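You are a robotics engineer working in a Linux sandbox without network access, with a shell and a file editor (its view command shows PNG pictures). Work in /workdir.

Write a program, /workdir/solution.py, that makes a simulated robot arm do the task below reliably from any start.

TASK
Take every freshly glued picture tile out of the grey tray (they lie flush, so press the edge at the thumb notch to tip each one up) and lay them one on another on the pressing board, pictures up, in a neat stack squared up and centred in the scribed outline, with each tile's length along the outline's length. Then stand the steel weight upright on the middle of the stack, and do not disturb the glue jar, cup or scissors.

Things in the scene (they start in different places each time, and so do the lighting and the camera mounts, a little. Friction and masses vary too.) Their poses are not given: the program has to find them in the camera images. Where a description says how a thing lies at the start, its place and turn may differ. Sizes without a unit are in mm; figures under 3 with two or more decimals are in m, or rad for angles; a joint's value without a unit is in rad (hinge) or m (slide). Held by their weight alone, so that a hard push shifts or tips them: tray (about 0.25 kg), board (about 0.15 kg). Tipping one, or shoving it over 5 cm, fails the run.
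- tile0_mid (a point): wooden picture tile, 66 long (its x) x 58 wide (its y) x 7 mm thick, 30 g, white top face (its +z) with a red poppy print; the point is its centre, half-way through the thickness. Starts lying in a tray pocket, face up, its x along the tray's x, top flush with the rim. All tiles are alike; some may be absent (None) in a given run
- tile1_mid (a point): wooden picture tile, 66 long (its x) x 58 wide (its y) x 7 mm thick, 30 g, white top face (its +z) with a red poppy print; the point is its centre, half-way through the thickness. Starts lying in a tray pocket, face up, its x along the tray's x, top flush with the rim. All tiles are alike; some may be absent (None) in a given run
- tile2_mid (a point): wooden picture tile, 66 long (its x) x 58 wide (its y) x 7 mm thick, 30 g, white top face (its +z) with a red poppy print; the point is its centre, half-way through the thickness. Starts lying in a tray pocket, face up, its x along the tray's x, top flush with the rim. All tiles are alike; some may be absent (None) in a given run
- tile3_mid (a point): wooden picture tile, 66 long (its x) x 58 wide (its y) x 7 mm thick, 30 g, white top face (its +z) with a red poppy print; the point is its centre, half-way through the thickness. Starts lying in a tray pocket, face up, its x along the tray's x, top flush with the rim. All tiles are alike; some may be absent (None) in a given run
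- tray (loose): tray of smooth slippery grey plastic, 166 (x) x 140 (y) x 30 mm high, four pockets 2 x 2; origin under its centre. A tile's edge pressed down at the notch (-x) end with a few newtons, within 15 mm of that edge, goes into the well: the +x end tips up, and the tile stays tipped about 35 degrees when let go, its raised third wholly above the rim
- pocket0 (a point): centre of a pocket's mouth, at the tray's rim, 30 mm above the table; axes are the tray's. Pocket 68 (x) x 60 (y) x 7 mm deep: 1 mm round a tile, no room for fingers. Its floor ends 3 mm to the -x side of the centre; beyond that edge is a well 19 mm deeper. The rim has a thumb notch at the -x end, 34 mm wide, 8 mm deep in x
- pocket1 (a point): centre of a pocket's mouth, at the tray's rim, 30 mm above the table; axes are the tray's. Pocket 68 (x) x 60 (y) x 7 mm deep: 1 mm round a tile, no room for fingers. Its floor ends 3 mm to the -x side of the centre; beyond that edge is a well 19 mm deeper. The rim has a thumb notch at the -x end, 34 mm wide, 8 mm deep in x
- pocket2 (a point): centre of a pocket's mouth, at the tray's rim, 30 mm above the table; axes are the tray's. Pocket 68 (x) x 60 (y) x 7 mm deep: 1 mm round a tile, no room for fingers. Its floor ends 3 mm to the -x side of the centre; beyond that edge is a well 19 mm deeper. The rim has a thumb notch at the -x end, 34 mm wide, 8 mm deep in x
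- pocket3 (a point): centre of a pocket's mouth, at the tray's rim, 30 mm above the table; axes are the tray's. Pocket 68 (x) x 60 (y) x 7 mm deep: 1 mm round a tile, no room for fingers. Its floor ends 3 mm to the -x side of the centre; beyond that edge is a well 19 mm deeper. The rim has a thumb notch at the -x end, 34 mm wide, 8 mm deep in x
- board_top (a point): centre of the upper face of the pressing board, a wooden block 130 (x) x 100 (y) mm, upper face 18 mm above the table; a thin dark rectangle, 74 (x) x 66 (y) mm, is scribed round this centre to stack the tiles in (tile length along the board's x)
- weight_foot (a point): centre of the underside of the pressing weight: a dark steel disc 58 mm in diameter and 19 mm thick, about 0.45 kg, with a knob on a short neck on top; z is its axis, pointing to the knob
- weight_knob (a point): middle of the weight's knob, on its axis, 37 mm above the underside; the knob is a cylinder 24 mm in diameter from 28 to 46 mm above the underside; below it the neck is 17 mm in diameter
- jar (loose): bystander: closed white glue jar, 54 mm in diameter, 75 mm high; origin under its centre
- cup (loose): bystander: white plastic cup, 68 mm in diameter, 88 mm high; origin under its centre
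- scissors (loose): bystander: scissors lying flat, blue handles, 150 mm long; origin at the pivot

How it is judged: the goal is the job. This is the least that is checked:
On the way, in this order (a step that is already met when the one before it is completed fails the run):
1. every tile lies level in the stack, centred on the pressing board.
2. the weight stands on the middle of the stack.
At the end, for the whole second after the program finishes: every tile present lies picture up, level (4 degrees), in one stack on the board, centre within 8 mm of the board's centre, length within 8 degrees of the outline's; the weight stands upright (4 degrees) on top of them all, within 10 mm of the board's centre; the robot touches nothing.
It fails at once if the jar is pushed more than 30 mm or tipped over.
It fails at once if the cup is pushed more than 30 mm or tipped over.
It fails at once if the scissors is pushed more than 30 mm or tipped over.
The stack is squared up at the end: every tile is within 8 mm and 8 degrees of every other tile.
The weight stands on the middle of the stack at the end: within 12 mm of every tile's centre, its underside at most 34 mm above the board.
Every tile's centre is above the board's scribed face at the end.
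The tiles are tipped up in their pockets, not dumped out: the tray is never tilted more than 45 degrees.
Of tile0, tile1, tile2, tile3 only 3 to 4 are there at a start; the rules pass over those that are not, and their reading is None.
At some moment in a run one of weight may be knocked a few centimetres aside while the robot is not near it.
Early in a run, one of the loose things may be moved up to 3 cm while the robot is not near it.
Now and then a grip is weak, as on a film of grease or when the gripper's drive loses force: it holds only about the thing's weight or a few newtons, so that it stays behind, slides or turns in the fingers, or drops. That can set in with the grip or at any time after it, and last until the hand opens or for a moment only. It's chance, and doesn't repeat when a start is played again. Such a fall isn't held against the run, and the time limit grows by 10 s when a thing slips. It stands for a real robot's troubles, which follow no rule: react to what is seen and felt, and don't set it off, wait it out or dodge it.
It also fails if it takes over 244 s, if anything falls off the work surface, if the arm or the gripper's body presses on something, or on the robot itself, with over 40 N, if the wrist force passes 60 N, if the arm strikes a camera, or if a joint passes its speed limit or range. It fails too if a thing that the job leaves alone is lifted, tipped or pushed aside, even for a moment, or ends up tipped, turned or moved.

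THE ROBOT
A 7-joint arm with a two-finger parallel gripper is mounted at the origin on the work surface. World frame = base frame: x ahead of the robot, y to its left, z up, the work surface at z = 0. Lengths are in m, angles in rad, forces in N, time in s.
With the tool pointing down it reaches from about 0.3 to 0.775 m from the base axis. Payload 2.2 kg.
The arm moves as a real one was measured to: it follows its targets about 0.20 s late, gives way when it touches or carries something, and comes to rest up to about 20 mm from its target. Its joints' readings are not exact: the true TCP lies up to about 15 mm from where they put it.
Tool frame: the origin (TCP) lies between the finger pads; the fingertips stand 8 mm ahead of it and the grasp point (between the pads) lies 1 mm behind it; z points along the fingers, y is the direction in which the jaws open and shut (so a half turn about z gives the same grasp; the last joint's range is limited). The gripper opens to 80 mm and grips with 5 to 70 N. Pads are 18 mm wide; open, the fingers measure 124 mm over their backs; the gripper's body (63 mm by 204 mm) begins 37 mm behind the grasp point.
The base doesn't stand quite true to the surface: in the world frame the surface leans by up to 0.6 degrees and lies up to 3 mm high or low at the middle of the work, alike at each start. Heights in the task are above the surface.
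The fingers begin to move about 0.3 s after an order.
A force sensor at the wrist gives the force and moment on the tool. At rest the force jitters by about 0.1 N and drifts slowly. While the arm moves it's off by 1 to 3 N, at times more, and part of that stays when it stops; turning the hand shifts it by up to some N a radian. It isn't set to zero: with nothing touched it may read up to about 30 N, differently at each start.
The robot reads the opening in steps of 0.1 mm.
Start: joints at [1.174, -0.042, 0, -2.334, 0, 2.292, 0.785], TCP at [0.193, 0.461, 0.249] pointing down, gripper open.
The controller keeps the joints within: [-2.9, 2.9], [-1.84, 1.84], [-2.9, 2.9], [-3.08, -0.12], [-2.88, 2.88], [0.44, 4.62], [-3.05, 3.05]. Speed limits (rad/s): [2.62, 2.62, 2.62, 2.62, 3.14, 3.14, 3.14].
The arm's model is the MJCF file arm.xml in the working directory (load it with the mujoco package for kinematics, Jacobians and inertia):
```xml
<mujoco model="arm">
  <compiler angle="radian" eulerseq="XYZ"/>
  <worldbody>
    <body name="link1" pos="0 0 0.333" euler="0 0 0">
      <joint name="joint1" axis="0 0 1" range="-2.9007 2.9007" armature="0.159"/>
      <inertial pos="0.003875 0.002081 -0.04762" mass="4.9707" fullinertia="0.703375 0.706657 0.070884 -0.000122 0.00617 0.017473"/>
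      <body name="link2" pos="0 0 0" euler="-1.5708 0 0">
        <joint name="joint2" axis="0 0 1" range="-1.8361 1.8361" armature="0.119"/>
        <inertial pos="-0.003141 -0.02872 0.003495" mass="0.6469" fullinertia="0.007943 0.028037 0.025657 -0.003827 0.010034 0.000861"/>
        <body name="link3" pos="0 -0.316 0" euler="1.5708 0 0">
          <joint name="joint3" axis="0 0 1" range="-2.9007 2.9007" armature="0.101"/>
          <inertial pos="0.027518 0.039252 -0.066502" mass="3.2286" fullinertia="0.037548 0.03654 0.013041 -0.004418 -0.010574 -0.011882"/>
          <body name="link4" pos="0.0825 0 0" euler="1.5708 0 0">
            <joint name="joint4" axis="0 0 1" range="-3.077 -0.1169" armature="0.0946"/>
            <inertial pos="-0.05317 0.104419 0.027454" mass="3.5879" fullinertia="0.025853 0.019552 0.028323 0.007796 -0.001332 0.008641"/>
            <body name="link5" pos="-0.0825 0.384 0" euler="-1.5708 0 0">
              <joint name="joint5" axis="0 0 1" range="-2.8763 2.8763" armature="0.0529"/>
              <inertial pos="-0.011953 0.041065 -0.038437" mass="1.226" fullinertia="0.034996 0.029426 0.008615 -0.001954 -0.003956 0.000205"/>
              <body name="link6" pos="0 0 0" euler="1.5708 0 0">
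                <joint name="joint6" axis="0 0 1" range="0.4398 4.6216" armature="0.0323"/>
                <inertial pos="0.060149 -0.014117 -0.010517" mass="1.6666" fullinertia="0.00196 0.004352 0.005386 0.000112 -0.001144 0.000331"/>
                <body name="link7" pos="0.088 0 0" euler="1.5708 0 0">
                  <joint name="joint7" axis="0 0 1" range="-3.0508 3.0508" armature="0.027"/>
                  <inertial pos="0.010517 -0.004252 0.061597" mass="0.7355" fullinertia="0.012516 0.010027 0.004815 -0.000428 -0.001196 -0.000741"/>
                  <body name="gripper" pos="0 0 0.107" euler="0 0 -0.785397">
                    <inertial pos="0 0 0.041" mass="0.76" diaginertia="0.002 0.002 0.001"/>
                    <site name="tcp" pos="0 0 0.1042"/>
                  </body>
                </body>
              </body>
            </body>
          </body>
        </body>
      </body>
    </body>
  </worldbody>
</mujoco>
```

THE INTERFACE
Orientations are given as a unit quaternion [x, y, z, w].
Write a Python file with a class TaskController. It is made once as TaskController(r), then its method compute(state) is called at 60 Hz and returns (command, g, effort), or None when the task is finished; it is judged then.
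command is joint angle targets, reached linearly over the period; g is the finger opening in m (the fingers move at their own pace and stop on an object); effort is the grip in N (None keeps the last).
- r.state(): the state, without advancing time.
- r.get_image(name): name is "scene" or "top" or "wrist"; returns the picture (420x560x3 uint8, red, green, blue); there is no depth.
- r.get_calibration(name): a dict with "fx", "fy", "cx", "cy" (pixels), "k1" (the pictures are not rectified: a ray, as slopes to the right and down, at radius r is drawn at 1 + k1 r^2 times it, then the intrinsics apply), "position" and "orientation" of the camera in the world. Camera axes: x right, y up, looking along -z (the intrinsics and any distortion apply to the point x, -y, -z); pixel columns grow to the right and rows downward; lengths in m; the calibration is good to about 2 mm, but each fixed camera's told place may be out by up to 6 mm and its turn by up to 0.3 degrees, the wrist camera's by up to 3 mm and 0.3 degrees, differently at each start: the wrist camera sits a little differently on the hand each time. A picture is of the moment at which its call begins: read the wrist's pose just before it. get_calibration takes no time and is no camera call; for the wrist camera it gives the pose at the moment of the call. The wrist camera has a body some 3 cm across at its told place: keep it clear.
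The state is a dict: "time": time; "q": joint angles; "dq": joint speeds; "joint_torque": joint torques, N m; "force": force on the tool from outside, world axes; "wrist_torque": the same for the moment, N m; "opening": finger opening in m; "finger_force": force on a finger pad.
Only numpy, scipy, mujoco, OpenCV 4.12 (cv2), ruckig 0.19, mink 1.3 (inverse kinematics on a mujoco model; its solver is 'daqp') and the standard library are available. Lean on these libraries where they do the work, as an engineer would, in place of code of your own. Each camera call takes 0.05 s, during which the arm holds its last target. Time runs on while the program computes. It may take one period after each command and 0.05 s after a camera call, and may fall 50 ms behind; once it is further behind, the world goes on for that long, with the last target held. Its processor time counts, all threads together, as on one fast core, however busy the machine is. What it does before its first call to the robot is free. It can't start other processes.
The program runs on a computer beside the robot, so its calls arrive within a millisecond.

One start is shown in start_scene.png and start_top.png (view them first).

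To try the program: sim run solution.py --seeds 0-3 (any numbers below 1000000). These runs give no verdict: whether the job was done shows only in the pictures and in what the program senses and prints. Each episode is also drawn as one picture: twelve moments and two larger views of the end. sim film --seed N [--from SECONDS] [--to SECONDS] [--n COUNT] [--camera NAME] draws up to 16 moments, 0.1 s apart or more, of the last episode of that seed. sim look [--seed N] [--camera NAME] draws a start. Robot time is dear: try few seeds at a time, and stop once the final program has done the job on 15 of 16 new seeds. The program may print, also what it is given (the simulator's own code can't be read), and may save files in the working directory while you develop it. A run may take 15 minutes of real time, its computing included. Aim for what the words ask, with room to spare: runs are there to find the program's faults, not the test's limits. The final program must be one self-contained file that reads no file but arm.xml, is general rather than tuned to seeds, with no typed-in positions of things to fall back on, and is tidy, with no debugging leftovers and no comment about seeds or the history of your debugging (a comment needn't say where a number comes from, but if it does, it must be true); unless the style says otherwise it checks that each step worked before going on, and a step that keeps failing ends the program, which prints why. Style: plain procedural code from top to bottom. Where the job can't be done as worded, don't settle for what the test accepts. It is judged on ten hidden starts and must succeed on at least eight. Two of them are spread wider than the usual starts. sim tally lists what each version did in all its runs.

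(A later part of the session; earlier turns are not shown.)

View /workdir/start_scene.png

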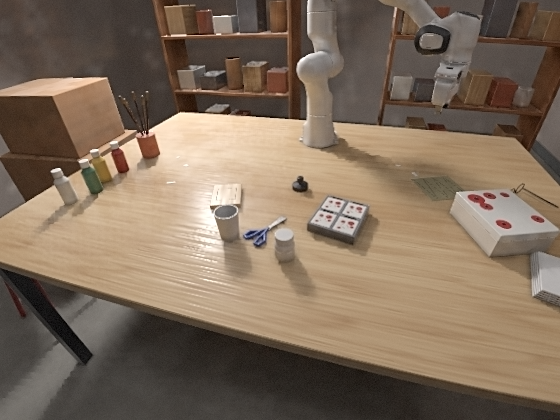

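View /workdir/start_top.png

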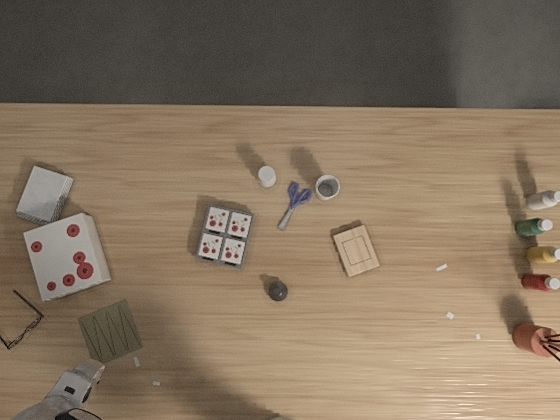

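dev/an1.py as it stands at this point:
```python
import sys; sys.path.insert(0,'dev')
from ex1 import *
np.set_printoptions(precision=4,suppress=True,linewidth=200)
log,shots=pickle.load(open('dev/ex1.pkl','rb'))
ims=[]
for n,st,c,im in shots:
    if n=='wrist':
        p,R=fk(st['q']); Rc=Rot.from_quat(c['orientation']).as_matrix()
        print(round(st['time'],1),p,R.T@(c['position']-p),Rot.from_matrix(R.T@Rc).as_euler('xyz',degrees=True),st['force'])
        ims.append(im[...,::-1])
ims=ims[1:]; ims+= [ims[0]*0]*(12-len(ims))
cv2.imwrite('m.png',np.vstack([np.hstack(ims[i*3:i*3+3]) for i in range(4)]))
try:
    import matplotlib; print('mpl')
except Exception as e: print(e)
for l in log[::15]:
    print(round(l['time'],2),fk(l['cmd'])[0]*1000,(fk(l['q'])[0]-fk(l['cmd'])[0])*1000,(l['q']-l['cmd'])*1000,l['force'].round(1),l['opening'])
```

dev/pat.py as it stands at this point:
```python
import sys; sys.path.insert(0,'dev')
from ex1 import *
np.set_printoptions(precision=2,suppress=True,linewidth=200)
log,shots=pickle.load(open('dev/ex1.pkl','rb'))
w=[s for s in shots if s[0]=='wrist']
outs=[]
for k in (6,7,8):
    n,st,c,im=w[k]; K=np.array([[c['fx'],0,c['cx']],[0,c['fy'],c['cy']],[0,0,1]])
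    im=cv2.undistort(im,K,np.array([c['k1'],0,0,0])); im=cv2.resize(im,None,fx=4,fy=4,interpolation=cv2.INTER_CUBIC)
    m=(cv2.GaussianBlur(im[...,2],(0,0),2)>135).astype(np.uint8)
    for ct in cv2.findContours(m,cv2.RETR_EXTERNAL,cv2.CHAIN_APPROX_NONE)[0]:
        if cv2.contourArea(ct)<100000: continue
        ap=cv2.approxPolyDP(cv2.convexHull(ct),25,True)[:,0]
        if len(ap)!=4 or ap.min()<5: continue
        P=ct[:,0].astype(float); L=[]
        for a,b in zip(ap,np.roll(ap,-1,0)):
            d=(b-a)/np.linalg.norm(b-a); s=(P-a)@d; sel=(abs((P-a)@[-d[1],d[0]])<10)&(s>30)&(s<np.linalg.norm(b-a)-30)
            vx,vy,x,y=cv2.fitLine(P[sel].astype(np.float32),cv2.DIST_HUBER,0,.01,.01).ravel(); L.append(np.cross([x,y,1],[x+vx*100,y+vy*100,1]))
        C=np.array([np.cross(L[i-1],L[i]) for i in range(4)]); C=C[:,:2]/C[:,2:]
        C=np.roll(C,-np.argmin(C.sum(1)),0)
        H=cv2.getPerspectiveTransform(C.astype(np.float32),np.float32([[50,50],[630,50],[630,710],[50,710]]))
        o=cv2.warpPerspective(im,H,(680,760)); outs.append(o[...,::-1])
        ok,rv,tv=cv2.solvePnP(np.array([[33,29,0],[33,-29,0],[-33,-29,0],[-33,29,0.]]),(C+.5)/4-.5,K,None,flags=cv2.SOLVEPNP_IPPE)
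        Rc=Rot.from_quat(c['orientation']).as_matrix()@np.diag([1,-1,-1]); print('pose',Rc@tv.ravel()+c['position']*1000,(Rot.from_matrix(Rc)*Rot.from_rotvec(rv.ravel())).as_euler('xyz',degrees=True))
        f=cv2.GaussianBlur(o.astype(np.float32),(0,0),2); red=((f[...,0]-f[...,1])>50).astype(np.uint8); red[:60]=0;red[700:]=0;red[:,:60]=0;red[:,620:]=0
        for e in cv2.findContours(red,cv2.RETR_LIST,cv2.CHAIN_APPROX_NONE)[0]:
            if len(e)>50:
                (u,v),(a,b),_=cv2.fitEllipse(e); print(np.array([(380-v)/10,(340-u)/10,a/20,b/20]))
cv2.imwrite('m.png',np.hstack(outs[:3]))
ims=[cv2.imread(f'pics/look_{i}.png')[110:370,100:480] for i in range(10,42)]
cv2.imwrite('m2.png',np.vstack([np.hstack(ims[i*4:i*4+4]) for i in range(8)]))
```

```bash
cd /workdir; cat > solution.py <<'E'
"""Stack the picture tiles on the pressing board and stand the weight on them.

The top camera says roughly where things are. Everything is measured again with the wrist
camera just before it is touched, so that the error of the joint readings cancels.

Poses are 4 x 4 matrices with z up. The hand's origin is between the fingertips, its x points
to the camera's side and its jaws move along y. A tile's origin is the centre of its picture.
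Functions that move the robot are generators that yield once per control period.
"""
from itertools import permutations
from types import SimpleNamespace

import cv2
import mink
import mujoco
import numpy as np
from ruckig import InputParameter, Ruckig, Trajectory
from scipy.interpolate import CubicSpline
from scipy.optimize import least_squares
from scipy.spatial.transform import Rotation

cv2.setNumThreads(1)

# The things.
TILE_HALF = np.array([0.033, 0.029])
TILE_THICK = 0.007
FACE_HALF = TILE_HALF - 0.0003
POPPIES = np.array([[-0.014, 0.010, 0], [-0.012, -0.013, 0], [0.002, 0.017, 0], [0.019, -0.015, 0]])
POPPY_RADII = np.array([0.010, 0.007, 0.006, 0.0055])
TRAY_HALF = np.array([0.083, 0.070])
TRAY_HEIGHT = 0.030
BOARD_HALF = np.array([0.065, 0.050])
BOARD_HEIGHT = 0.018
OUTLINE_HALF = np.array([0.037, 0.033])
DISC_RADIUS = 0.029
DISC_THICK = 0.019
TIPPED = np.radians(-35)

# The hand.
TIP_AHEAD = 0.008
OPEN = 0.080
BODY_HALF = np.array([0.032, 0.102])
FLIP = np.diag([1.0, -1.0, -1.0])

# The arm's own servo (a joint spring plus a spring at the flange) and its joint friction.
DT = 1 / 60
LEAD = 5
JOINT_STIFFNESS = np.diag([40.0, 30, 50, 25, 35, 25, 10])
JOINT_DAMPING = np.diag([4.0, 6, 5, 5, 3, 2, 1])
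FLANGE_STIFFNESS = np.diag([400.0, 400, 400, 15, 15, 15])
FLANGE_DAMPING = np.diag([37.0, 37, 37, 2, 2, 2])
FRICTION = np.array([0.6, 1.1, 0.55, 0.8, 0.8, 0.6, 0.36])

# How the job is done.
LOOK_PITCH = np.radians(-20)
PRESS_PITCH = np.radians(-20)
END_GRIP = 0.024
GRIP_DEPTH = 0.006
CARRY_HEIGHT = 0.057
KNOB_GRIP_HEIGHT = 0.027
TILE_EFFORT = 30
WEIGHT_EFFORT = 60
TRIES = 5

MODEL = mujoco.MjModel.from_xml_path("arm.xml")
MODEL.jnt_range += [0.07, -0.07]
DATA = mujoco.MjData(MODEL)
IK_STATE = mink.Configuration(MODEL)
IK_HAND = mink.FrameTask("tcp", "site", position_cost=1.0, orientation_cost=0.3)
IK_POSTURE = mink.PostureTask(MODEL, cost=np.array([1, 1, 40, 1, 40, 1, 1]) * 1e-4)
IK_POSTURE.set_target(np.zeros(7))
IK_LIMITS = [mink.ConfigurationLimit(MODEL)]

rig = SimpleNamespace()     # the robot: its latest state and what it is being told
scene = SimpleNamespace()   # what is known about the things on the table


class GiveUp(Exception):
    """A step keeps failing; the message says which."""


def say(text):
    print(f"{rig.state['time']:6.1f} s  {text}")


# ---------------------------------------------------------------- geometry

def pose(xyz=(0, 0, 0), yaw=0.0, pitch=0.0, roll=0.0):
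    out = np.eye(4)
    out[:3, :3] = Rotation.from_euler("ZYX", [yaw, pitch, roll]).as_matrix()
    out[:3, 3] = xyz
    return out


def shift(x=0.0, y=0.0, z=0.0):
    out = np.eye(4)
    out[:3, 3] = x, y, z
    return out


def apply(frame, points):
    return np.asarray(points) @ frame[:3, :3].T + frame[:3, 3]


def relative(frame, other):
    return np.linalg.inv(frame) @ other


def yaw_of(frame):
    return np.arctan2(frame[1, 0], frame[0, 0])


def tilt_of(frame):
    return np.arccos(np.clip(frame[2, 2], -1, 1))


def apart(a, b):
    """Horizontal distance between two poses."""
    return np.linalg.norm(a[:2, 3] - b[:2, 3])


def box_distance(frame, half, points):
    """Horizontal distance of points from the rectangle of that half size round a frame."""
    local = apply(np.linalg.inv(pose(frame[:3, 3], yaw_of(frame))), points)[..., :2]
    return np.linalg.norm(np.maximum(np.abs(local) - half, 0), axis=-1)


def hand_at(q):
    DATA.qpos[:] = q
    mujoco.mj_kinematics(MODEL, DATA)
    tool = DATA.site_xmat[0].reshape(3, 3)
    out = np.eye(4)
    out[:3, :3] = tool @ FLIP
    out[:3, 3] = DATA.site_xpos[0] + TIP_AHEAD * tool[:, 2]
    return out


def hand_now():
    return hand_at(rig.state["q"])


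def hand_coordinates(hand):
    """Position, yaw, pitch and roll, with the yaw on the branch that the last joint reaches."""
    yaw, pitch, roll = Rotation.from_matrix(hand[:3, :3]).as_euler("ZYX")
    middle = np.arctan2(hand[1, 3], hand[0, 3]) + np.pi / 4
    yaw = middle + (yaw - middle + np.pi) % (2 * np.pi) - np.pi
    return np.r_[hand[:3, 3], yaw, pitch, roll]


def solve_joints(hand, q):
    tcp = apply(hand, [0, 0, TIP_AHEAD])
    IK_HAND.set_target(mink.SE3.from_rotation_and_translation(
        mink.SO3.from_matrix(hand[:3, :3] @ FLIP), tcp))
    IK_STATE.update(q)
    for _ in range(12):
        step = mink.solve_ik(IK_STATE, [IK_HAND, IK_POSTURE], 1.0, "daqp", limits=IK_LIMITS)
        size = np.abs(step).max()
        IK_STATE.integrate_inplace(step, min(1.0, 0.2 / max(size, 1e-9)))
        if size < 1e-4:
            break
    return IK_STATE.q.copy()


# ---------------------------------------------------------------- motion

def servo(now, ahead, speed_now=np.zeros(7), speed=np.zeros(7), accel=np.zeros(7)):
    """Set the joint targets that put the soft, sticky arm on `now`, heading for `ahead`."""
    q, dq = rig.state["q"], rig.state["dq"]
    DATA.qpos[:] = q
    mujoco.mj_fwdPosition(MODEL, DATA)
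    jac, inertial = np.zeros((6, 7)), np.zeros(7)
    mujoco.mj_jacBody(MODEL, DATA, jac[:3], jac[3:], MODEL.body("gripper").id)
    mujoco.mj_mulM(MODEL, DATA, inertial, accel)
    stiffness = JOINT_STIFFNESS + jac.T @ FLANGE_STIFFNESS @ jac
    damping = JOINT_DAMPING + jac.T @ FLANGE_DAMPING @ jac
    error = now - q
    rig.bias = np.clip(rig.bias + 6 * DT * np.clip(stiffness @ error, -0.55 * FRICTION, 0.55 * FRICTION),
                       -6 * FRICTION, 6 * FRICTION)
    torque = (inertial + damping @ (speed + 0.8 * (speed_now - dq)) + rig.bias
              + 0.9 * FRICTION * np.clip((speed + 9 * error) / 0.005, -1, 1))
    rig.command = ahead + 0.5 * error + np.linalg.solve(stiffness, torque)
    rig.joints = now


def hold(seconds):
    for _ in range(round(seconds / DT)):
        servo(rig.joints, rig.joints)
        yield


def settle():
    """Hold until the hand is still and on its target."""
    target = hand_at(rig.joints)
    for _ in range(50):
        if (np.linalg.norm(hand_now()[:3, 3] - target[:3, 3]) < 0.0007
                and np.abs(rig.state["dq"]).max() < 0.012):
            return
        yield from hold(DT)


def plan(hand, speed):
    """Joint samples, one per period, that take the hand along a straight line to a pose."""
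    start, end = hand_coordinates(hand_at(rig.joints)), hand_coordinates(hand)
    start[3] += 2 * np.pi * np.round(
        (rig.joints[0] + rig.joints[2] + np.pi / 4 - rig.joints[6] - start[3]) / (2 * np.pi))
    length = np.linalg.norm(end[:3] - start[:3])
    knots = np.linspace(0, 1, 3 + int(length / 0.05 + np.abs(end - start)[3:].max() / 0.25))
    joints = [rig.joints]
    for along in knots[1:]:
        between = start + along * (end - start)
        joints.append(solve_joints(pose(between[:3], *between[3:]), joints[-1]))
    if np.linalg.norm(hand_at(joints[-1])[:3, 3] - hand[:3, 3]) > 0.004:
        raise GiveUp(f"the point {hand[:3, 3].round(3)} is out of reach")
    path = CubicSpline(knots, joints)
    swing = (np.abs(path(knots, 1)) / [0.9, 0.9, 0.9, 0.9, 1.1, 1.1, 1.7]).max()
    length, swing = max(length, 1e-4), max(swing, 1e-3)
    timing, profile = InputParameter(1), Trajectory(1)
    timing.target_position = [1.0]
    timing.max_velocity = [min(speed / length, 1 / swing)]
    timing.max_acceleration = [min(0.6 / length, 2.2 / swing)]
    timing.max_jerk = [min(2.5 / length, 9 / swing)]
    Ruckig(1).calculate(timing, profile)
    times = np.minimum(np.arange(0, profile.duration + DT, DT), profile.duration)
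    return path([profile.at_time(t)[0][0] for t in times])


def move(hand, speed=0.35, stop=None):
    """Go straight to a pose. Returns True if `stop` ended the move on the way."""
    joints = np.pad(plan(hand, speed), ((LEAD, LEAD), (0, 0)), mode="edge")
    speeds = np.gradient(joints, DT, axis=0)
    accels = np.gradient(speeds, DT, axis=0)
    for i in range(len(joints) - LEAD):
        if stop and stop():
            rig.joints = rig.state["q"] + 0.1 * rig.state["dq"]
            return True
        servo(joints[i], joints[i + LEAD], speeds[i], speeds[i + LEAD], accels[i + LEAD])
        yield
    return False


def mean_force(seconds):
    readings = []
    for _ in hold(seconds):
        readings.append(rig.state["force"])
        yield
    return np.mean(readings, axis=0)


def touch(hand, force, speed):
    """Go slowly to a pose. Returns True if something pushed back before it was reached."""
    yield from settle()
    free = yield from mean_force(0.1)
    bias = rig.bias.copy()
    back = hand_now()[:3, 3] - hand[:3, 3]
    back /= np.linalg.norm(back)
    recent = [0.0] * 3

    def pushed_back():
        recent.append((rig.state["force"] - free) @ back)
        return min(recent[-3:]) > force

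    met = yield from move(hand, speed, pushed_back)
    if met:
        rig.joints, rig.bias = rig.state["q"].copy(), bias
    return met


def fingers(opening, effort=None):
    """Order the fingers and wait until they have arrived or stopped on something."""
    rig.opening, rig.effort = opening, effort or rig.effort
    seen = []
    while len(seen) < 150 and abs(rig.state["opening"] - opening) > 0.001:
        seen.append(rig.state["opening"])
        if len(seen) > 35 and np.ptp(seen[-8:]) < 0.0002:
            break
        yield from hold(DT)


# ---------------------------------------------------------------- cameras

def snap(name):
    """A picture with its camera's pose (x right, y down, z ahead) and optics."""
    told = rig.robot.get_calibration(name)
    hand = hand_at(rig.robot.state()["q"])
    image = rig.robot.get_image(name).astype(np.float32)
    frame = np.eye(4)
    frame[:3, :3] = Rotation.from_quat(told["orientation"]).as_matrix() @ FLIP
    frame[:3, 3] = told["position"]
    if name == "wrist":
        frame = frame @ shift(*rig.mount_error)
    optics = np.array([[told["fx"], 0, told["cx"]], [0, told["fy"], told["cy"]], [0, 0, 1]])
    return SimpleNamespace(image=image, frame=frame, optics=optics, hand=hand,
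                           distortion=np.array([told["k1"], 0, 0, 0]))


def project(view, points):
    local = (points - view.frame[:3, 3]) @ view.frame[:3, :3]
    slopes = local[..., :2] / np.maximum(local[..., 2:], 0.01)
    spread = 1 + view.distortion[0] * np.minimum((slopes ** 2).sum(-1, keepdims=True), 2)
    return slopes * spread * np.diag(view.optics)[:2] + view.optics[:2, 2]


def sample(picture, pixels):
    pixels = pixels.astype(np.float32)
    return cv2.remap(picture, pixels[..., 0], pixels[..., 1], cv2.INTER_LINEAR,
                     borderMode=cv2.BORDER_REPLICATE)


def flatten(view, centre, half, cell):
    """The picture redrawn on a level grid (rows along x, columns along y), and the grid."""
    xs, ys = (np.arange(-h, h, cell) for h in half)
    grid = np.stack(np.meshgrid(xs, ys, [0.0], indexing="ij"), -1)[:, :, 0] + centre
    return sample(view.image, project(view, grid)), grid


def redness(image):
    return (image[..., 0] - 2 * image[..., 1] + image[..., 2]) / (image[..., 0] + 10)


def greyness(image):
    """1 where the picture has no warm colour, 0 on wood, lit or shaded."""
    smooth = cv2.GaussianBlur(image, (0, 0), 0.8)
    warmth = (smooth[..., 0] - smooth[..., 2]) / (smooth[..., 0] + 5)
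    return np.clip((0.28 - warmth) / 0.1, 0, 1)


def disc_mean(picture, radius, inner=0.0):
    size = int(radius) + 1
    distance = np.hypot(*np.mgrid[-size:size + 1, -size:size + 1])
    kernel = ((distance <= radius) & (distance >= inner)).astype(np.float32)
    return cv2.filter2D(picture.astype(np.float32), -1, kernel / kernel.sum())


def peak(score):
    return np.unravel_index(np.argmax(score), score.shape)


def rectangle_edges(half, count=14):
    """Points on a rectangle's sides (+x, +y, -x, -y) and their outward normals."""
    points, normals = [], []
    for normal in np.array([[1, 0], [0, 1], [-1, 0], [0, -1]]):
        for along in np.linspace(-0.88, 0.88, count):
            points.append([*(half * (normal + along * normal[::-1])), 0])
            normals.append([*normal, 0])
    return np.array(points), np.array(normals, float)


def circle_normals(count):
    angles = np.arange(count) * 2 * np.pi / count
    return np.c_[np.cos(angles), np.sin(angles), np.zeros(count)]


def tile_edges():
    """Edge points of a tile's picture, with normals that point into the white."""
    points, normals = rectangle_edges(FACE_HALF)
    ring = circle_normals(16)
    rims = [centre + radius * ring for centre, radius in zip(POPPIES, POPPY_RADII)]
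    return np.vstack([points, *rims]), np.vstack([-normals, *[ring] * 4])


def fit_edges(view, channel, guess, points, normals, freedom, reach, line_width=None):
    """Refine a pose so that its model points lie on edges that brighten along their normals,
    or on dark lines of `line_width` pixels. `freedom` is how far the guess may be out along
    and about its axes. Returns the pose and the share of the points in view that it explains."""
    picture = np.log(cv2.GaussianBlur(view.image[..., channel], (0, 0), 0.7) + 20)
    tangents = np.cross([0, 0, 1], normals)
    size = np.array(picture.shape[::-1])

    def moved(x):
        change = shift(*(x[:3] * freedom[:3]))
        change[:3, :3] = cv2.Rodrigues(x[3:] * freedom[3:])[0]
        return guess @ change

    x, share = np.zeros(6), 0.0
    for span in (reach, max(reach // 2, 3), 3):
        frame = moved(x)
        pixels, along, outward = (project(view, apply(frame, points + 1e-4 * step))
                                  for step in (0, tangents, normals))
        across = (along - pixels)[:, ::-1] * [1, -1]
        across *= np.sign(((outward - pixels) * across).sum(1, keepdims=True))
        across /= np.linalg.norm(across, axis=1, keepdims=True) + 1e-12
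        steps = np.arange(-span - 1, span + 2.0)

        def profile(offset):
            return sample(picture, pixels[:, None] + (steps + offset)[:, None] * across[:, None])

        if line_width:
            response = np.minimum(profile(-line_width), profile(line_width)) - profile(0)
            response = cv2.blur(response, (3, 1))
        else:
            response = profile(1) - profile(-1)
        best = response[:, 1:-1].argmax(1) + 1
        before, top, after = (response[np.arange(len(best)), best + k] for k in (-1, 0, 1))
        offsets = steps[best] + np.clip((after - before) / (4 * top - 2 * before - 2 * after + 1e-6), -1, 1)
        in_view = ((pixels > 4) & (pixels < size - 5)).all(1)
        found = in_view & (top > 0.06)
        if found.sum() < 12:
            return guess, 0.0
        edges = (pixels + offsets[:, None] * across)[found]

        def misfit(x):
            return np.r_[((project(view, apply(moved(x), points[found])) - edges) * across[found]).sum(1), x]

        result = least_squares(misfit, x, loss="cauchy", f_scale=span / 4, max_nfev=8)
        x, share = result.x, (np.abs(result.fun[:-6]) < 1.2).sum() / in_view.sum()
    return moved(x), share


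def fit_tile(view, guess, reach=6):
    return fit_edges(view, 1, guess, *tile_edges(), np.array([0.02] * 3 + [0.4] * 3), reach)


def find_tiles(view):
    """Poses of the tiles whose four poppies are all in a wrist picture."""
    red = (cv2.GaussianBlur(redness(view.image), (0, 0), 1) > 0.25).astype(np.uint8)
    cv2.drawContours(red, cv2.findContours(red, cv2.RETR_EXTERNAL, cv2.CHAIN_APPROX_SIMPLE)[0], -1, 1, -1)
    depth = cv2.GaussianBlur(cv2.distanceTransform(red, cv2.DIST_L2, 5), (0, 0), 2)
    tops = (depth > 2) & (depth >= cv2.dilate(depth, np.ones((11, 11))))
    spots = cv2.connectedComponentsWithStats(tops.astype(np.uint8))[3][1:]
    radii = np.array([depth[round(v), round(u)] for u, v in spots])
    blend = np.linalg.solve(np.c_[POPPIES[:3, :2], np.ones(3)].T, [*POPPIES[3, :2], 1])
    tiles, used = [], set()
    for big in np.argsort(-radii):
        near = [i for i in np.argsort(np.linalg.norm(spots - spots[big], axis=1))[1:7] if radii[i] < radii[big]]
        guesses = []
        for second, third in permutations(near, 2):
            misses = np.linalg.norm(spots - blend @ spots[[big, second, third]], axis=1)
            group = [big, second, third, misses.argmin()]
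            if misses.min() > 2 * radii[big] or len(set(group) - used) < 4:
                continue
            _, turns, places, errors = cv2.solvePnPGeneric(
                POPPIES, spots[group], view.optics, view.distortion, flags=cv2.SOLVEPNP_IPPE)
            for turn, place, error in zip(turns, places, errors):
                local = shift(*place.ravel())
                local[:3, :3] = cv2.Rodrigues(turn)[0]
                seen_radius = radii[big] * local[2, 3] / view.optics[0, 0]
                if error[0] < 2 and local[:3, 2] @ local[:3, 3] < 0 and 0.003 < seen_radius < 0.012:
                    guesses.append((view.frame @ local, group))
        fits = [(*fit_tile(view, guess), group) for guess, group in guesses if guess[2, 2] > 0]
        if fits:
            tile, share, group = max(fits, key=lambda fit: fit[1])
            if share > 0.7:
                tiles.append(tile)
                used.update(group)
    return tiles


def find_outline(view, centre, half, cell):
    """Rough pose of the scribed rectangle: four dark lines with wood inside them."""
    image, grid = flatten(view, centre, half, cell)
    grey = np.log(cv2.GaussianBlur(image[..., 1], (0, 0), 0.6) + 20)
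    width = 2 * round(0.004 / cell) + 1
    lines = np.minimum(cv2.morphologyEx(grey, cv2.MORPH_BLACKHAT, np.ones((width, width))), 0.3)
    lines = cv2.dilate(lines, np.ones((2 * int(0.002 / cell) + 1,) * 2))
    wooden = disc_mean(greyness(image), 0.03 / cell) < 0.3
    rows, columns = lines.shape
    a, b = np.round(OUTLINE_HALF / cell).astype(int)
    best = (-1.0, None)
    for degrees in range(-90, 90, 4):
        side = int(np.hypot(rows, columns))
        turn = cv2.getRotationMatrix2D((columns / 2, rows / 2), -degrees, 1)
        turn[:, 2] += (side - columns) / 2, (side - rows) / 2
        turned = cv2.warpAffine(lines * wooden, turn, (side, side))
        ends, sides = cv2.blur(turned, (2 * b + 1, 1)), cv2.blur(turned, (1, 2 * a + 1))
        score = cv2.min(cv2.min(ends[:-2 * a, b:-b], ends[2 * a:, b:-b]),
                        cv2.min(sides[a:-a, :-2 * b], sides[a:-a, 2 * b:]))
        row, column = peak(score)
        if score[row, column] > best[0]:
            v, u = cv2.invertAffineTransform(turn) @ [column + b, row + a, 1]
            best = (score[row, column], pose(grid[0, 0] + [u * cell, v * cell, 0], np.radians(degrees)))
    return best[1]


def fit_outline(view, guess, sides=4):
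    """Refine the board's pose on the outline's first `sides` sides. Height needs all four."""
    points, normals = (part[:14 * sides] for part in rectangle_edges(OUTLINE_HALF))
    freedom = np.array([0.02, 0.02, 0.02 if sides == 4 else 1e-6, 1e-6, 1e-6, 0.3])
    width = 0.002 * view.optics[0, 0] / np.linalg.norm(view.frame[:3, 3] - guess[:3, 3])
    return fit_edges(view, 1, guess, points, normals, freedom, 12 if sides == 4 else 7, width)


def find_weight(view, centre, half, cell):
    """Rough pose of the weight's foot, or None: a dark grey disc with something else round it."""
    image, grid = flatten(view, np.add(centre, [0, 0, DISC_THICK]), half, cell)
    steel = greyness(image) * np.clip((0.85 - image[..., 0] / np.percentile(image[..., 0], 70)) / 0.25, 0, 1)
    score = disc_mean(steel, 0.9 * DISC_RADIUS / cell) - disc_mean(steel, 0.042 / cell, 0.034 / cell)
    return shift(*grid[peak(score)]) @ shift(z=-DISC_THICK) if score.max() > 0.5 else None


def fit_weight(view, guess):
    """Refine the weight's pose on its disc's silhouette: the lower rim on the camera's side."""
    normals = circle_normals(48)
    points = DISC_RADIUS * normals
    points[normals @ (view.frame[:3, 3] - guess[:3, 3]) < DISC_RADIUS, 2] = DISC_THICK
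    return fit_edges(view, 0, guess, points, normals, np.array([0.02, 0.02, 0.001, 1e-6, 1e-6, 1e-6]), 12)


def calibrate_wrist():
    """Find where the wrist camera really sits, from the open fingertips in its picture."""
    view = snap("wrist")
    picture = np.log(cv2.GaussianBlur(view.image[..., 0], (0, 0), 0.7) + 20)
    gap = rig.state["opening"] / 2
    marks = [([0.009, side * (gap + 0.004), 0], [0, -1]) for side in (1, -1)]
    marks += [([-0.008, side * gap, 0.001], [side, 0]) for side in (1, -1)]
    points, outward = apply(view.hand, [mark[0] for mark in marks]), np.array([mark[1] for mark in marks])
    told = view.frame
    for reach in (22, 5):
        steps, beside = np.arange(-reach, reach + 0.1, 0.25), np.arange(-3, 4)
        edges = project(view, points)
        for edge, way in zip(edges, outward):
            strip = sample(picture, edge + steps[:, None, None] * way + beside[:, None] * way[::-1]).mean(1)
            edge += steps[4 + np.argmax(strip[8:] - strip[:-8])] * way

        def misfit(error):
            view.frame = told @ shift(*error)
            return ((project(view, points) - edges) * outward).sum(1)

        result = least_squares(misfit, np.zeros(3), x_scale=1e-3)
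        misfit(result.x)
    if np.linalg.norm(result.x) < 0.008 and np.abs(result.fun).max() < 3:
        rig.mount_error = result.x
    else:
        say("the fingertips are not clear in the wrist picture: using the camera's told place")
    rig.camera = relative(view.hand, told @ shift(*rig.mount_error))


def survey_table():
    """Rough places of the tray, the board, the weight and the tall bystanders."""
    view = snap("top")
    middle, half, cell = np.array([0.55, 0.0]), (0.30, 0.48), 0.002
    image, grid = flatten(view, [*middle, TRAY_HEIGHT], half, cell)
    red = redness(cv2.GaussianBlur(image, (0, 0), 1)) > 0.25
    if red.sum() < 20:
        raise GiveUp("no tiles are to be seen on the table")
    densest = grid[peak(disc_mean(red, 0.08 / cell))]
    poppies = grid[red & (np.linalg.norm(grid - densest, axis=-1) < 0.12)]
    scene.tray = pose((poppies.min(0) + poppies.max(0)) / 2)
    scene.board = find_outline(view, [*middle, BOARD_HEIGHT], half, 0.003)
    scene.weight = find_weight(view, [*middle, 0], half, cell)
    if scene.weight is None:
        raise GiveUp("the weight is not to be seen on the table")
    image, grid = flatten(view, [0.65, 0, 0.08], half, cell)
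    blobs = cv2.morphologyEx((greyness(image) > 0.5).astype(np.uint8), cv2.MORPH_OPEN,
                             cv2.getStructuringElement(cv2.MORPH_ELLIPSE, (19, 19)))
    tall = grid[blobs > 0][::5]
    scene.tall = tall[(box_distance(scene.tray, 0, tall) > 0.13) & (box_distance(scene.weight, 0, tall) > 0.05)]


def viewpoint(target, distance, pitch=LOOK_PITCH):
    """The hand pose from which the wrist camera has `target` in the part of its picture above
    the fingers."""
    hand = pose(yaw=yaw_of(target), pitch=pitch)
    hand[:3, 3] = target[:3, 3] - apply(hand @ rig.camera, [0, -0.08 * distance, distance])
    return hand


def look(hand):
    yield from move(hand)
    yield from settle()
    return snap("wrist")


# ---------------------------------------------------------------- the board

def measure_board():
    """Find the empty board exactly, starting from a rough idea of where it is."""
    for distance in (0.24, 0.18, 0.24, 0.18):
        view = yield from look(viewpoint(scene.board, distance, 0.0))
        board, share = fit_outline(view, find_outline(view, scene.board[:3, 3], (0.09, 0.09), 0.001))
        if share > 0.7:
            if board[:3, 0] @ scene.board[:3, 0] < 0:
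                board = board @ pose(yaw=np.pi)
            centred = apart(board, scene.board) < 0.025
            scene.board = board
            if centred:
                return
    raise GiveUp("the outline on the board is not to be seen")


def choose_board_side():
    """Lay the tiles from the board's near end if the hand would brush the jar or the cup."""
    def room(board):
        return box_distance(board @ shift(END_GRIP), BODY_HALF, scene.tall).min(initial=1.0)

    turned = scene.board @ pose(yaw=np.pi)
    if room(scene.board) < min(0.025, room(turned)):
        scene.board = turned


def slot(level):
    """Where the picture of the tile at that level (1 is the lowest) belongs."""
    return scene.board @ shift(z=level * TILE_THICK)


def in_slot(tile, level, tolerance=1.0):
    error = relative(slot(level), tile)
    turn = abs((yaw_of(error) + np.pi / 2) % np.pi - np.pi / 2)
    return (np.linalg.norm(error[:2, 3]) < 0.003 * tolerance and turn < np.radians(3) * tolerance
            and abs(error[2, 3]) < 0.0035 and tilt_of(error) < np.radians(4))


def stack_viewpoint():
    """At carrying height, with the camera over the outline's corner, so that it sees two of
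    the outline's sides past the stack."""
    return scene.board @ shift(-0.038, 0.028, CARRY_HEIGHT - BOARD_HEIGHT)


def track_board(view):
    """Follow the board if it has been shifted. Returns the tiles in view, or None if the
    outline is not."""
    tiles = find_tiles(view)
    if scene.stacked == 0:
        guesses = [scene.board]
    else:
        guesses = [scene.board]
    board, share = max((fit_outline(view, guess, 2) for guess in guesses), key=lambda fit: fit[1])
    if share > 0.7:
        scene.board = board
    return tiles


# ---------------------------------------------------------------- the tiles

def measure_tray():
    """Find the tray exactly from the tiles in it, and count them."""
    for _ in range(TRIES):
        tiles = find_tiles((yield from look(viewpoint(scene.tray, 0.27))))
        if not tiles:
            scene.tray = scene.tray @ shift(z=0.02)
            continue
        axes = pose(yaw=yaw_of(sum(tiles)))
        places = apply(axes.T, [tile[:3, 3] for tile in tiles])
        tray = axes @ shift(*(places.min(0) + places.max(0)) / 2)
        well_seen = len(tiles) == 4 or (len(tiles) == 3 and apart(tray, scene.tray) < 0.015
                                        and abs(yaw_of(relative(tray, scene.tray))) < 0.2)
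        scene.tray = tray
        if well_seen:
            scene.total = len(tiles)
            return tiles
    raise GiveUp("three or four tiles are not to be seen in the tray")


def seated(tile):
    """Whether a tile lies flush in a pocket."""
    return (abs(tile[2, 3] - scene.tray[2, 3]) < 0.0035 and tilt_of(tile) < np.radians(6)
            and box_distance(scene.tray, TRAY_HALF, tile[:3, 3]) == 0)


def look_at_tile(tile, pitch):
    """Measure a tile again from close by; None if it is not there."""
    tiles = find_tiles((yield from look(viewpoint(tile, 0.16, pitch))))
    return min((t for t in tiles if apart(t, tile) < 0.03), key=lambda t: apart(t, tile), default=None)


def tip_up(tile):
    """Press a tile's notch end into the well with the shut fingers. Returns the tile's new pose."""
    rig.opening = 0.0
    tile = yield from look_at_tile(tile, PRESS_PITCH)
    if tile is None:
        return None
    level = pose(tile[:3, 3], yaw_of(tile))
    press = level @ shift(-0.031) @ pose(pitch=PRESS_PITCH) @ shift(0.009)
    yield from fingers(0.0)
    yield from move(shift(z=0.006) @ press)
    yield from touch(shift(z=-0.019) @ press, 4.0, 0.02)
    yield from hold(0.15)
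    yield from move(level @ shift(-0.004, 0, 0.012) @ relative(level, press), 0.06)
    rig.opening = OPEN
    return (yield from look_at_tile(level @ shift(-0.006) @ pose(pitch=TIPPED), TIPPED))


def held_tile(view, grip):
    """The pose in the hand of the tile that was gripped at `grip`, or None if it has slipped."""
    tile, share = fit_tile(view, view.hand @ grip, 12)
    now = relative(view.hand, tile)
    return now if share > 0.6 and tilt_of(now) < np.radians(12) else None


def pick_tile(tile):
    """Take a tile across its width and hold it level at carrying height. Returns its pose in
    the hand, or None."""
    along = END_GRIP * np.sign(tile[2, 0]) if tilt_of(tile) > np.radians(10) else 0.0
    hand = tile @ shift(along, 0, -GRIP_DEPTH)
    yield from fingers(0.074)
    yield from move(hand @ shift(z=0.018))
    if (yield from touch(hand, 4.0, 0.03)):
        yield from move(hand_now() @ shift(z=0.001))
    yield from settle()
    yield from fingers(0.045, TILE_EFFORT)
    if rig.state["opening"] < 0.054:
        return None
    grip = relative(hand_now(), tile)
    grip = shift(grip[0, 3], 0, grip[2, 3])
    out = shift(*(0.008 * np.sign(along) * tile[:3, 0] + [0, 0, 0.032])) @ hand
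    yield from move(out, 0.06)
    level = pose([*out[:2, 3], scene.tray[2, 3] - TRAY_HEIGHT + CARRY_HEIGHT], yaw_of(hand))
    return held_tile((yield from look(level)), grip)


def lay_tile(grip):
    """Carry the tile in the hand to the stack and lay it on top. Returns whether it got there."""
    view = yield from look(stack_viewpoint())
    grip = held_tile(view, grip)
    if grip is None:
        return False
    track_board(view)
    hand = slot(scene.stacked + 1) @ np.linalg.inv(grip)
    yield from move(shift(z=0.008) @ hand)
    met = yield from touch(shift(z=-0.004) @ hand, 2.0, 0.012)
    yield from move(shift(z=0.0005) @ hand_now())
    yield from fingers(0.072)
    yield from move(shift(z=0.016) @ hand)
    return True


def stack_tiles(tiles):
    for tile in tiles:
        tile = yield from tip_up(tile)
        if tile is None:
            raise GiveUp("tip")
        grip = yield from pick_tile(tile)
        if grip is None:
            raise GiveUp("pick")
        if not (yield from lay_tile(grip)):
            raise GiveUp("lay")
        tiles = track_board((yield from look(stack_viewpoint())))
        scene.stacked += 1
        say(f"{[(relative(slot(scene.stacked), t)[:3, 3] * 1000).round(1) for t in tiles]}")


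# ---------------------------------------------------------------- the weight

def measure_weight(guess, distance):
    view = yield from look(viewpoint(guess, distance))
    rough = find_weight(view, guess[:3, 3], (0.4 * distance, 0.5 * distance), 0.001)
    if rough is None:
        return None
    weight, share = fit_weight(view, rough)
    return weight if share > 0.5 else None


def stand_weight():
    table = scene.board[2, 3] - BOARD_HEIGHT
    rig.opening = 0.06
    weight = yield from measure_weight(shift(*scene.weight[:2, 3], table), 0.28)
    weight = yield from measure_weight(weight, 0.20)
    hand = weight @ shift(z=KNOB_GRIP_HEIGHT)
    yield from move(shift(z=0.03) @ hand)
    yield from touch(hand, 5.0, 0.04)
    yield from settle()
    yield from fingers(0.0, WEIGHT_EFFORT)
    snap("wrist")
    top = slot(scene.total)[:3, 3]
    yield from look(shift(*hand[:2, 3], top[2] + KNOB_GRIP_HEIGHT + 0.012))
    yield from look(shift(*top) @ shift(z=KNOB_GRIP_HEIGHT + 0.012))
    yield from touch(shift(*top) @ shift(z=KNOB_GRIP_HEIGHT - 0.005), 5.0, 0.012)
    yield from fingers(0.06)
    yield from move(shift(z=0.04) @ hand_now())
    weight = yield from measure_weight(shift(*top), 0.18)
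    say(f"{(weight[:3, 3] - top) * 1000}")


# ---------------------------------------------------------------- the job

def job():
    try:
        calibrate_wrist()
        survey_table()
        scene.stacked = 0
        choose_board_side()
        yield from measure_board()
        tiles = yield from measure_tray()
        yield from stack_tiles(tiles)
        yield from stand_weight()
        say("done")
    except GiveUp as reason:
        say(f"giving up: {reason}")


class TaskController:
    def __init__(self, r):
        rig.robot, rig.state = r, r.state()
        rig.joints = np.array(rig.state["q"])
        rig.bias, rig.mount_error = np.zeros(7), np.zeros(3)
        rig.opening, rig.effort = OPEN, TILE_EFFORT
        self.steps = job()

    def compute(self, state):
        rig.state = state
        for _ in self.steps:
            return rig.command, rig.opening, rig.effort
        return None
E
cat > dev/t1.py <<'E'
import sys,pickle,time; sys.path.insert(0,'.')
from solution import *
import solution as S
np.set_printoptions(precision=2,suppress=True,linewidth=200)
log,shots=pickle.load(open('dev/ex1.pkl','rb'))
class R:
    def get_calibration(s,n): return s.s[2]
    def get_image(s,n): return s.s[3]
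    def state(s): return s.s[1]
r=R(); rig.robot=r; rig.mount_error=np.zeros(3)
def d(T): return np.r_[T[:3,3]*1000,Rotation.from_matrix(T[:3,:3]).as_euler('ZYX',degrees=True)]
w=[s for s in shots if s[0]=='wrist']
for k in (0,1,3,6,7,8,9,10):
    r.s=w[k]; rig.state=r.s[1]; rig.mount_error=np.zeros(3); calibrate_wrist(); print(k,rig.state['opening'],rig.mount_error*1000)
r.s=w[0]; rig.state=r.s[1]; rig.mount_error=np.zeros(3); calibrate_wrist()
r.s=shots[0]; t=time.time(); survey_table(); print(time.time()-t,d(scene.tray),d(scene.board),d(scene.weight),len(scene.tall))
for k in (1,2):
    r.s=w[k]; v=snap('wrist'); t=time.time(); g=find_outline(v,scene.board[:3,3],(.09,.09),.001); b,sh=fit_outline(v,g); print(time.time()-t,d(g),d(b),sh)
for k in (3,4):
    r.s=w[k]; v=snap('wrist'); t=time.time(); g=find_weight(v,scene.weight[:3,3],(.09,.09),.001); b,sh=fit_weight(v,g); print(time.time()-t,d(g),d(b),sh)
for k in (5,6,7,8):
    r.s=w[k]; v=snap('wrist'); t=time.time(); T=find_tiles(v); print(time.time()-t)
    for x in T: print(d(x),fit_tile(v,x)[1])
ims=[]
for i in range(10,42):
    im=cv2.imread(f'pics/look_{i}.png'); r.s=(0,shots[0][1],shots[0][2],im[...,::-1]); survey_table(); v=snap('top')
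    for p in project(v,scene.tall).astype(int): im[p[1],p[0]]=(255,0,0)
    for T,h in((scene.tray,[.01,.01]),(scene.board,BOARD_HALF),(scene.weight,[.03,.03])):
        cv2.polylines(im,[project(v,apply(T,np.array([[1,1,0],[1,-1,0],[-1,-1,0],[-1,1,0]])*[*h,0])).round().astype(np.int32)],True,(0,255,0))
    cv2.putText(im,'%d %.0f'%(i-1,1e3*box_distance(scene.board@shift(END_GRIP),BODY_HALF,scene.tall).min()),(110,130),0,.6,(0,0,0),2)
    ims.append(im[110:370,100:480])
cv2.imwrite('m2.png',np.vstack([np.hstack(ims[i*4:i*4+4]) for i in range(8)]))
E
python dev/t1.py
```

View /workdir/m2.png

```text
0 0.08051799999999999 [ 1.65 -1.86  2.46]
1 0.08001 [ 1.74 -2.07  1.94]
3 0.08001 [ 1.88 -2.14  1.72]
6 0.08001 [ 1.78 -2.14  2.05]
7 0.08001 [ 1.74 -2.18  1.94]
8 0.08001 [ 1.78 -2.14  2.05]
9 0.058039 [ 1.75 -2.03  2.09]
10 0.024003 [ 1.69 -0.23  0.76]
0.14783239364624023 [690. -10.  30.   0.   0.   0.] [591.58 288.22  18.    -2.     0.     0.  ] [566.  98.   0.   0.   0.   0.] 723
0.05138134956359863 [606.09 273.71  18.    -2.     0.     0.  ] [604.63 273.04  11.13  -3.45  -0.    -0.  ] 1.0
0.05019640922546387 [604.19 276.78  18.    -2.     0.     0.  ] [602.91 275.81  13.47  -3.25  -0.    -0.  ] 1.0
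0.016453027725219727 [581.  82.   0.   0.   0.   0.] [578.35  81.02  -3.16   0.    -0.    -0.  ] 0.7708333333333334
0.01755666732788086 [581.  85.   0.   0.   0.   0.] [577.18  84.2   -3.92   0.     0.    -0.  ] 0.6458333333333334
0.07138490676879883
[ 628.64 -105.05   31.82    9.78    0.76   -2.98] 0.9821428571428571
[ 550.34 -118.66   30.53    9.79    0.28   -1.3 ] 1.0
[ 561.13 -185.14   32.88    9.69    0.19   -1.55] 1.0
0.057533979415893555
[ 629.03 -101.87   31.5    10.14    0.25   -2.21] 0.9340659340659341
[ 551.04 -115.74   30.65    9.97   -0.18   -1.28] 1.0
[ 561.95 -182.04   32.4     9.99   -0.19   -1.6 ] 1.0
0.06154942512512207
[ 554.91 -114.68   32.46   10.14    0.82   -0.97] 0.9316239316239316
[ 565.91 -180.84   34.44   10.09   -0.32   -1.22] 0.8833333333333333
[ 632.68 -100.64   33.09   10.08   -0.58   -1.5 ] 0.8916666666666667
0.05620455741882324
[ 629.18 -101.55   31.55   10.1     0.25   -2.28] 0.9574468085106383
[ 551.2  -115.43   30.65    9.98   -0.21   -1.3 ] 1.0
[ 562.17 -181.7    32.47   10.     -0.29   -1.46] 1.0
```

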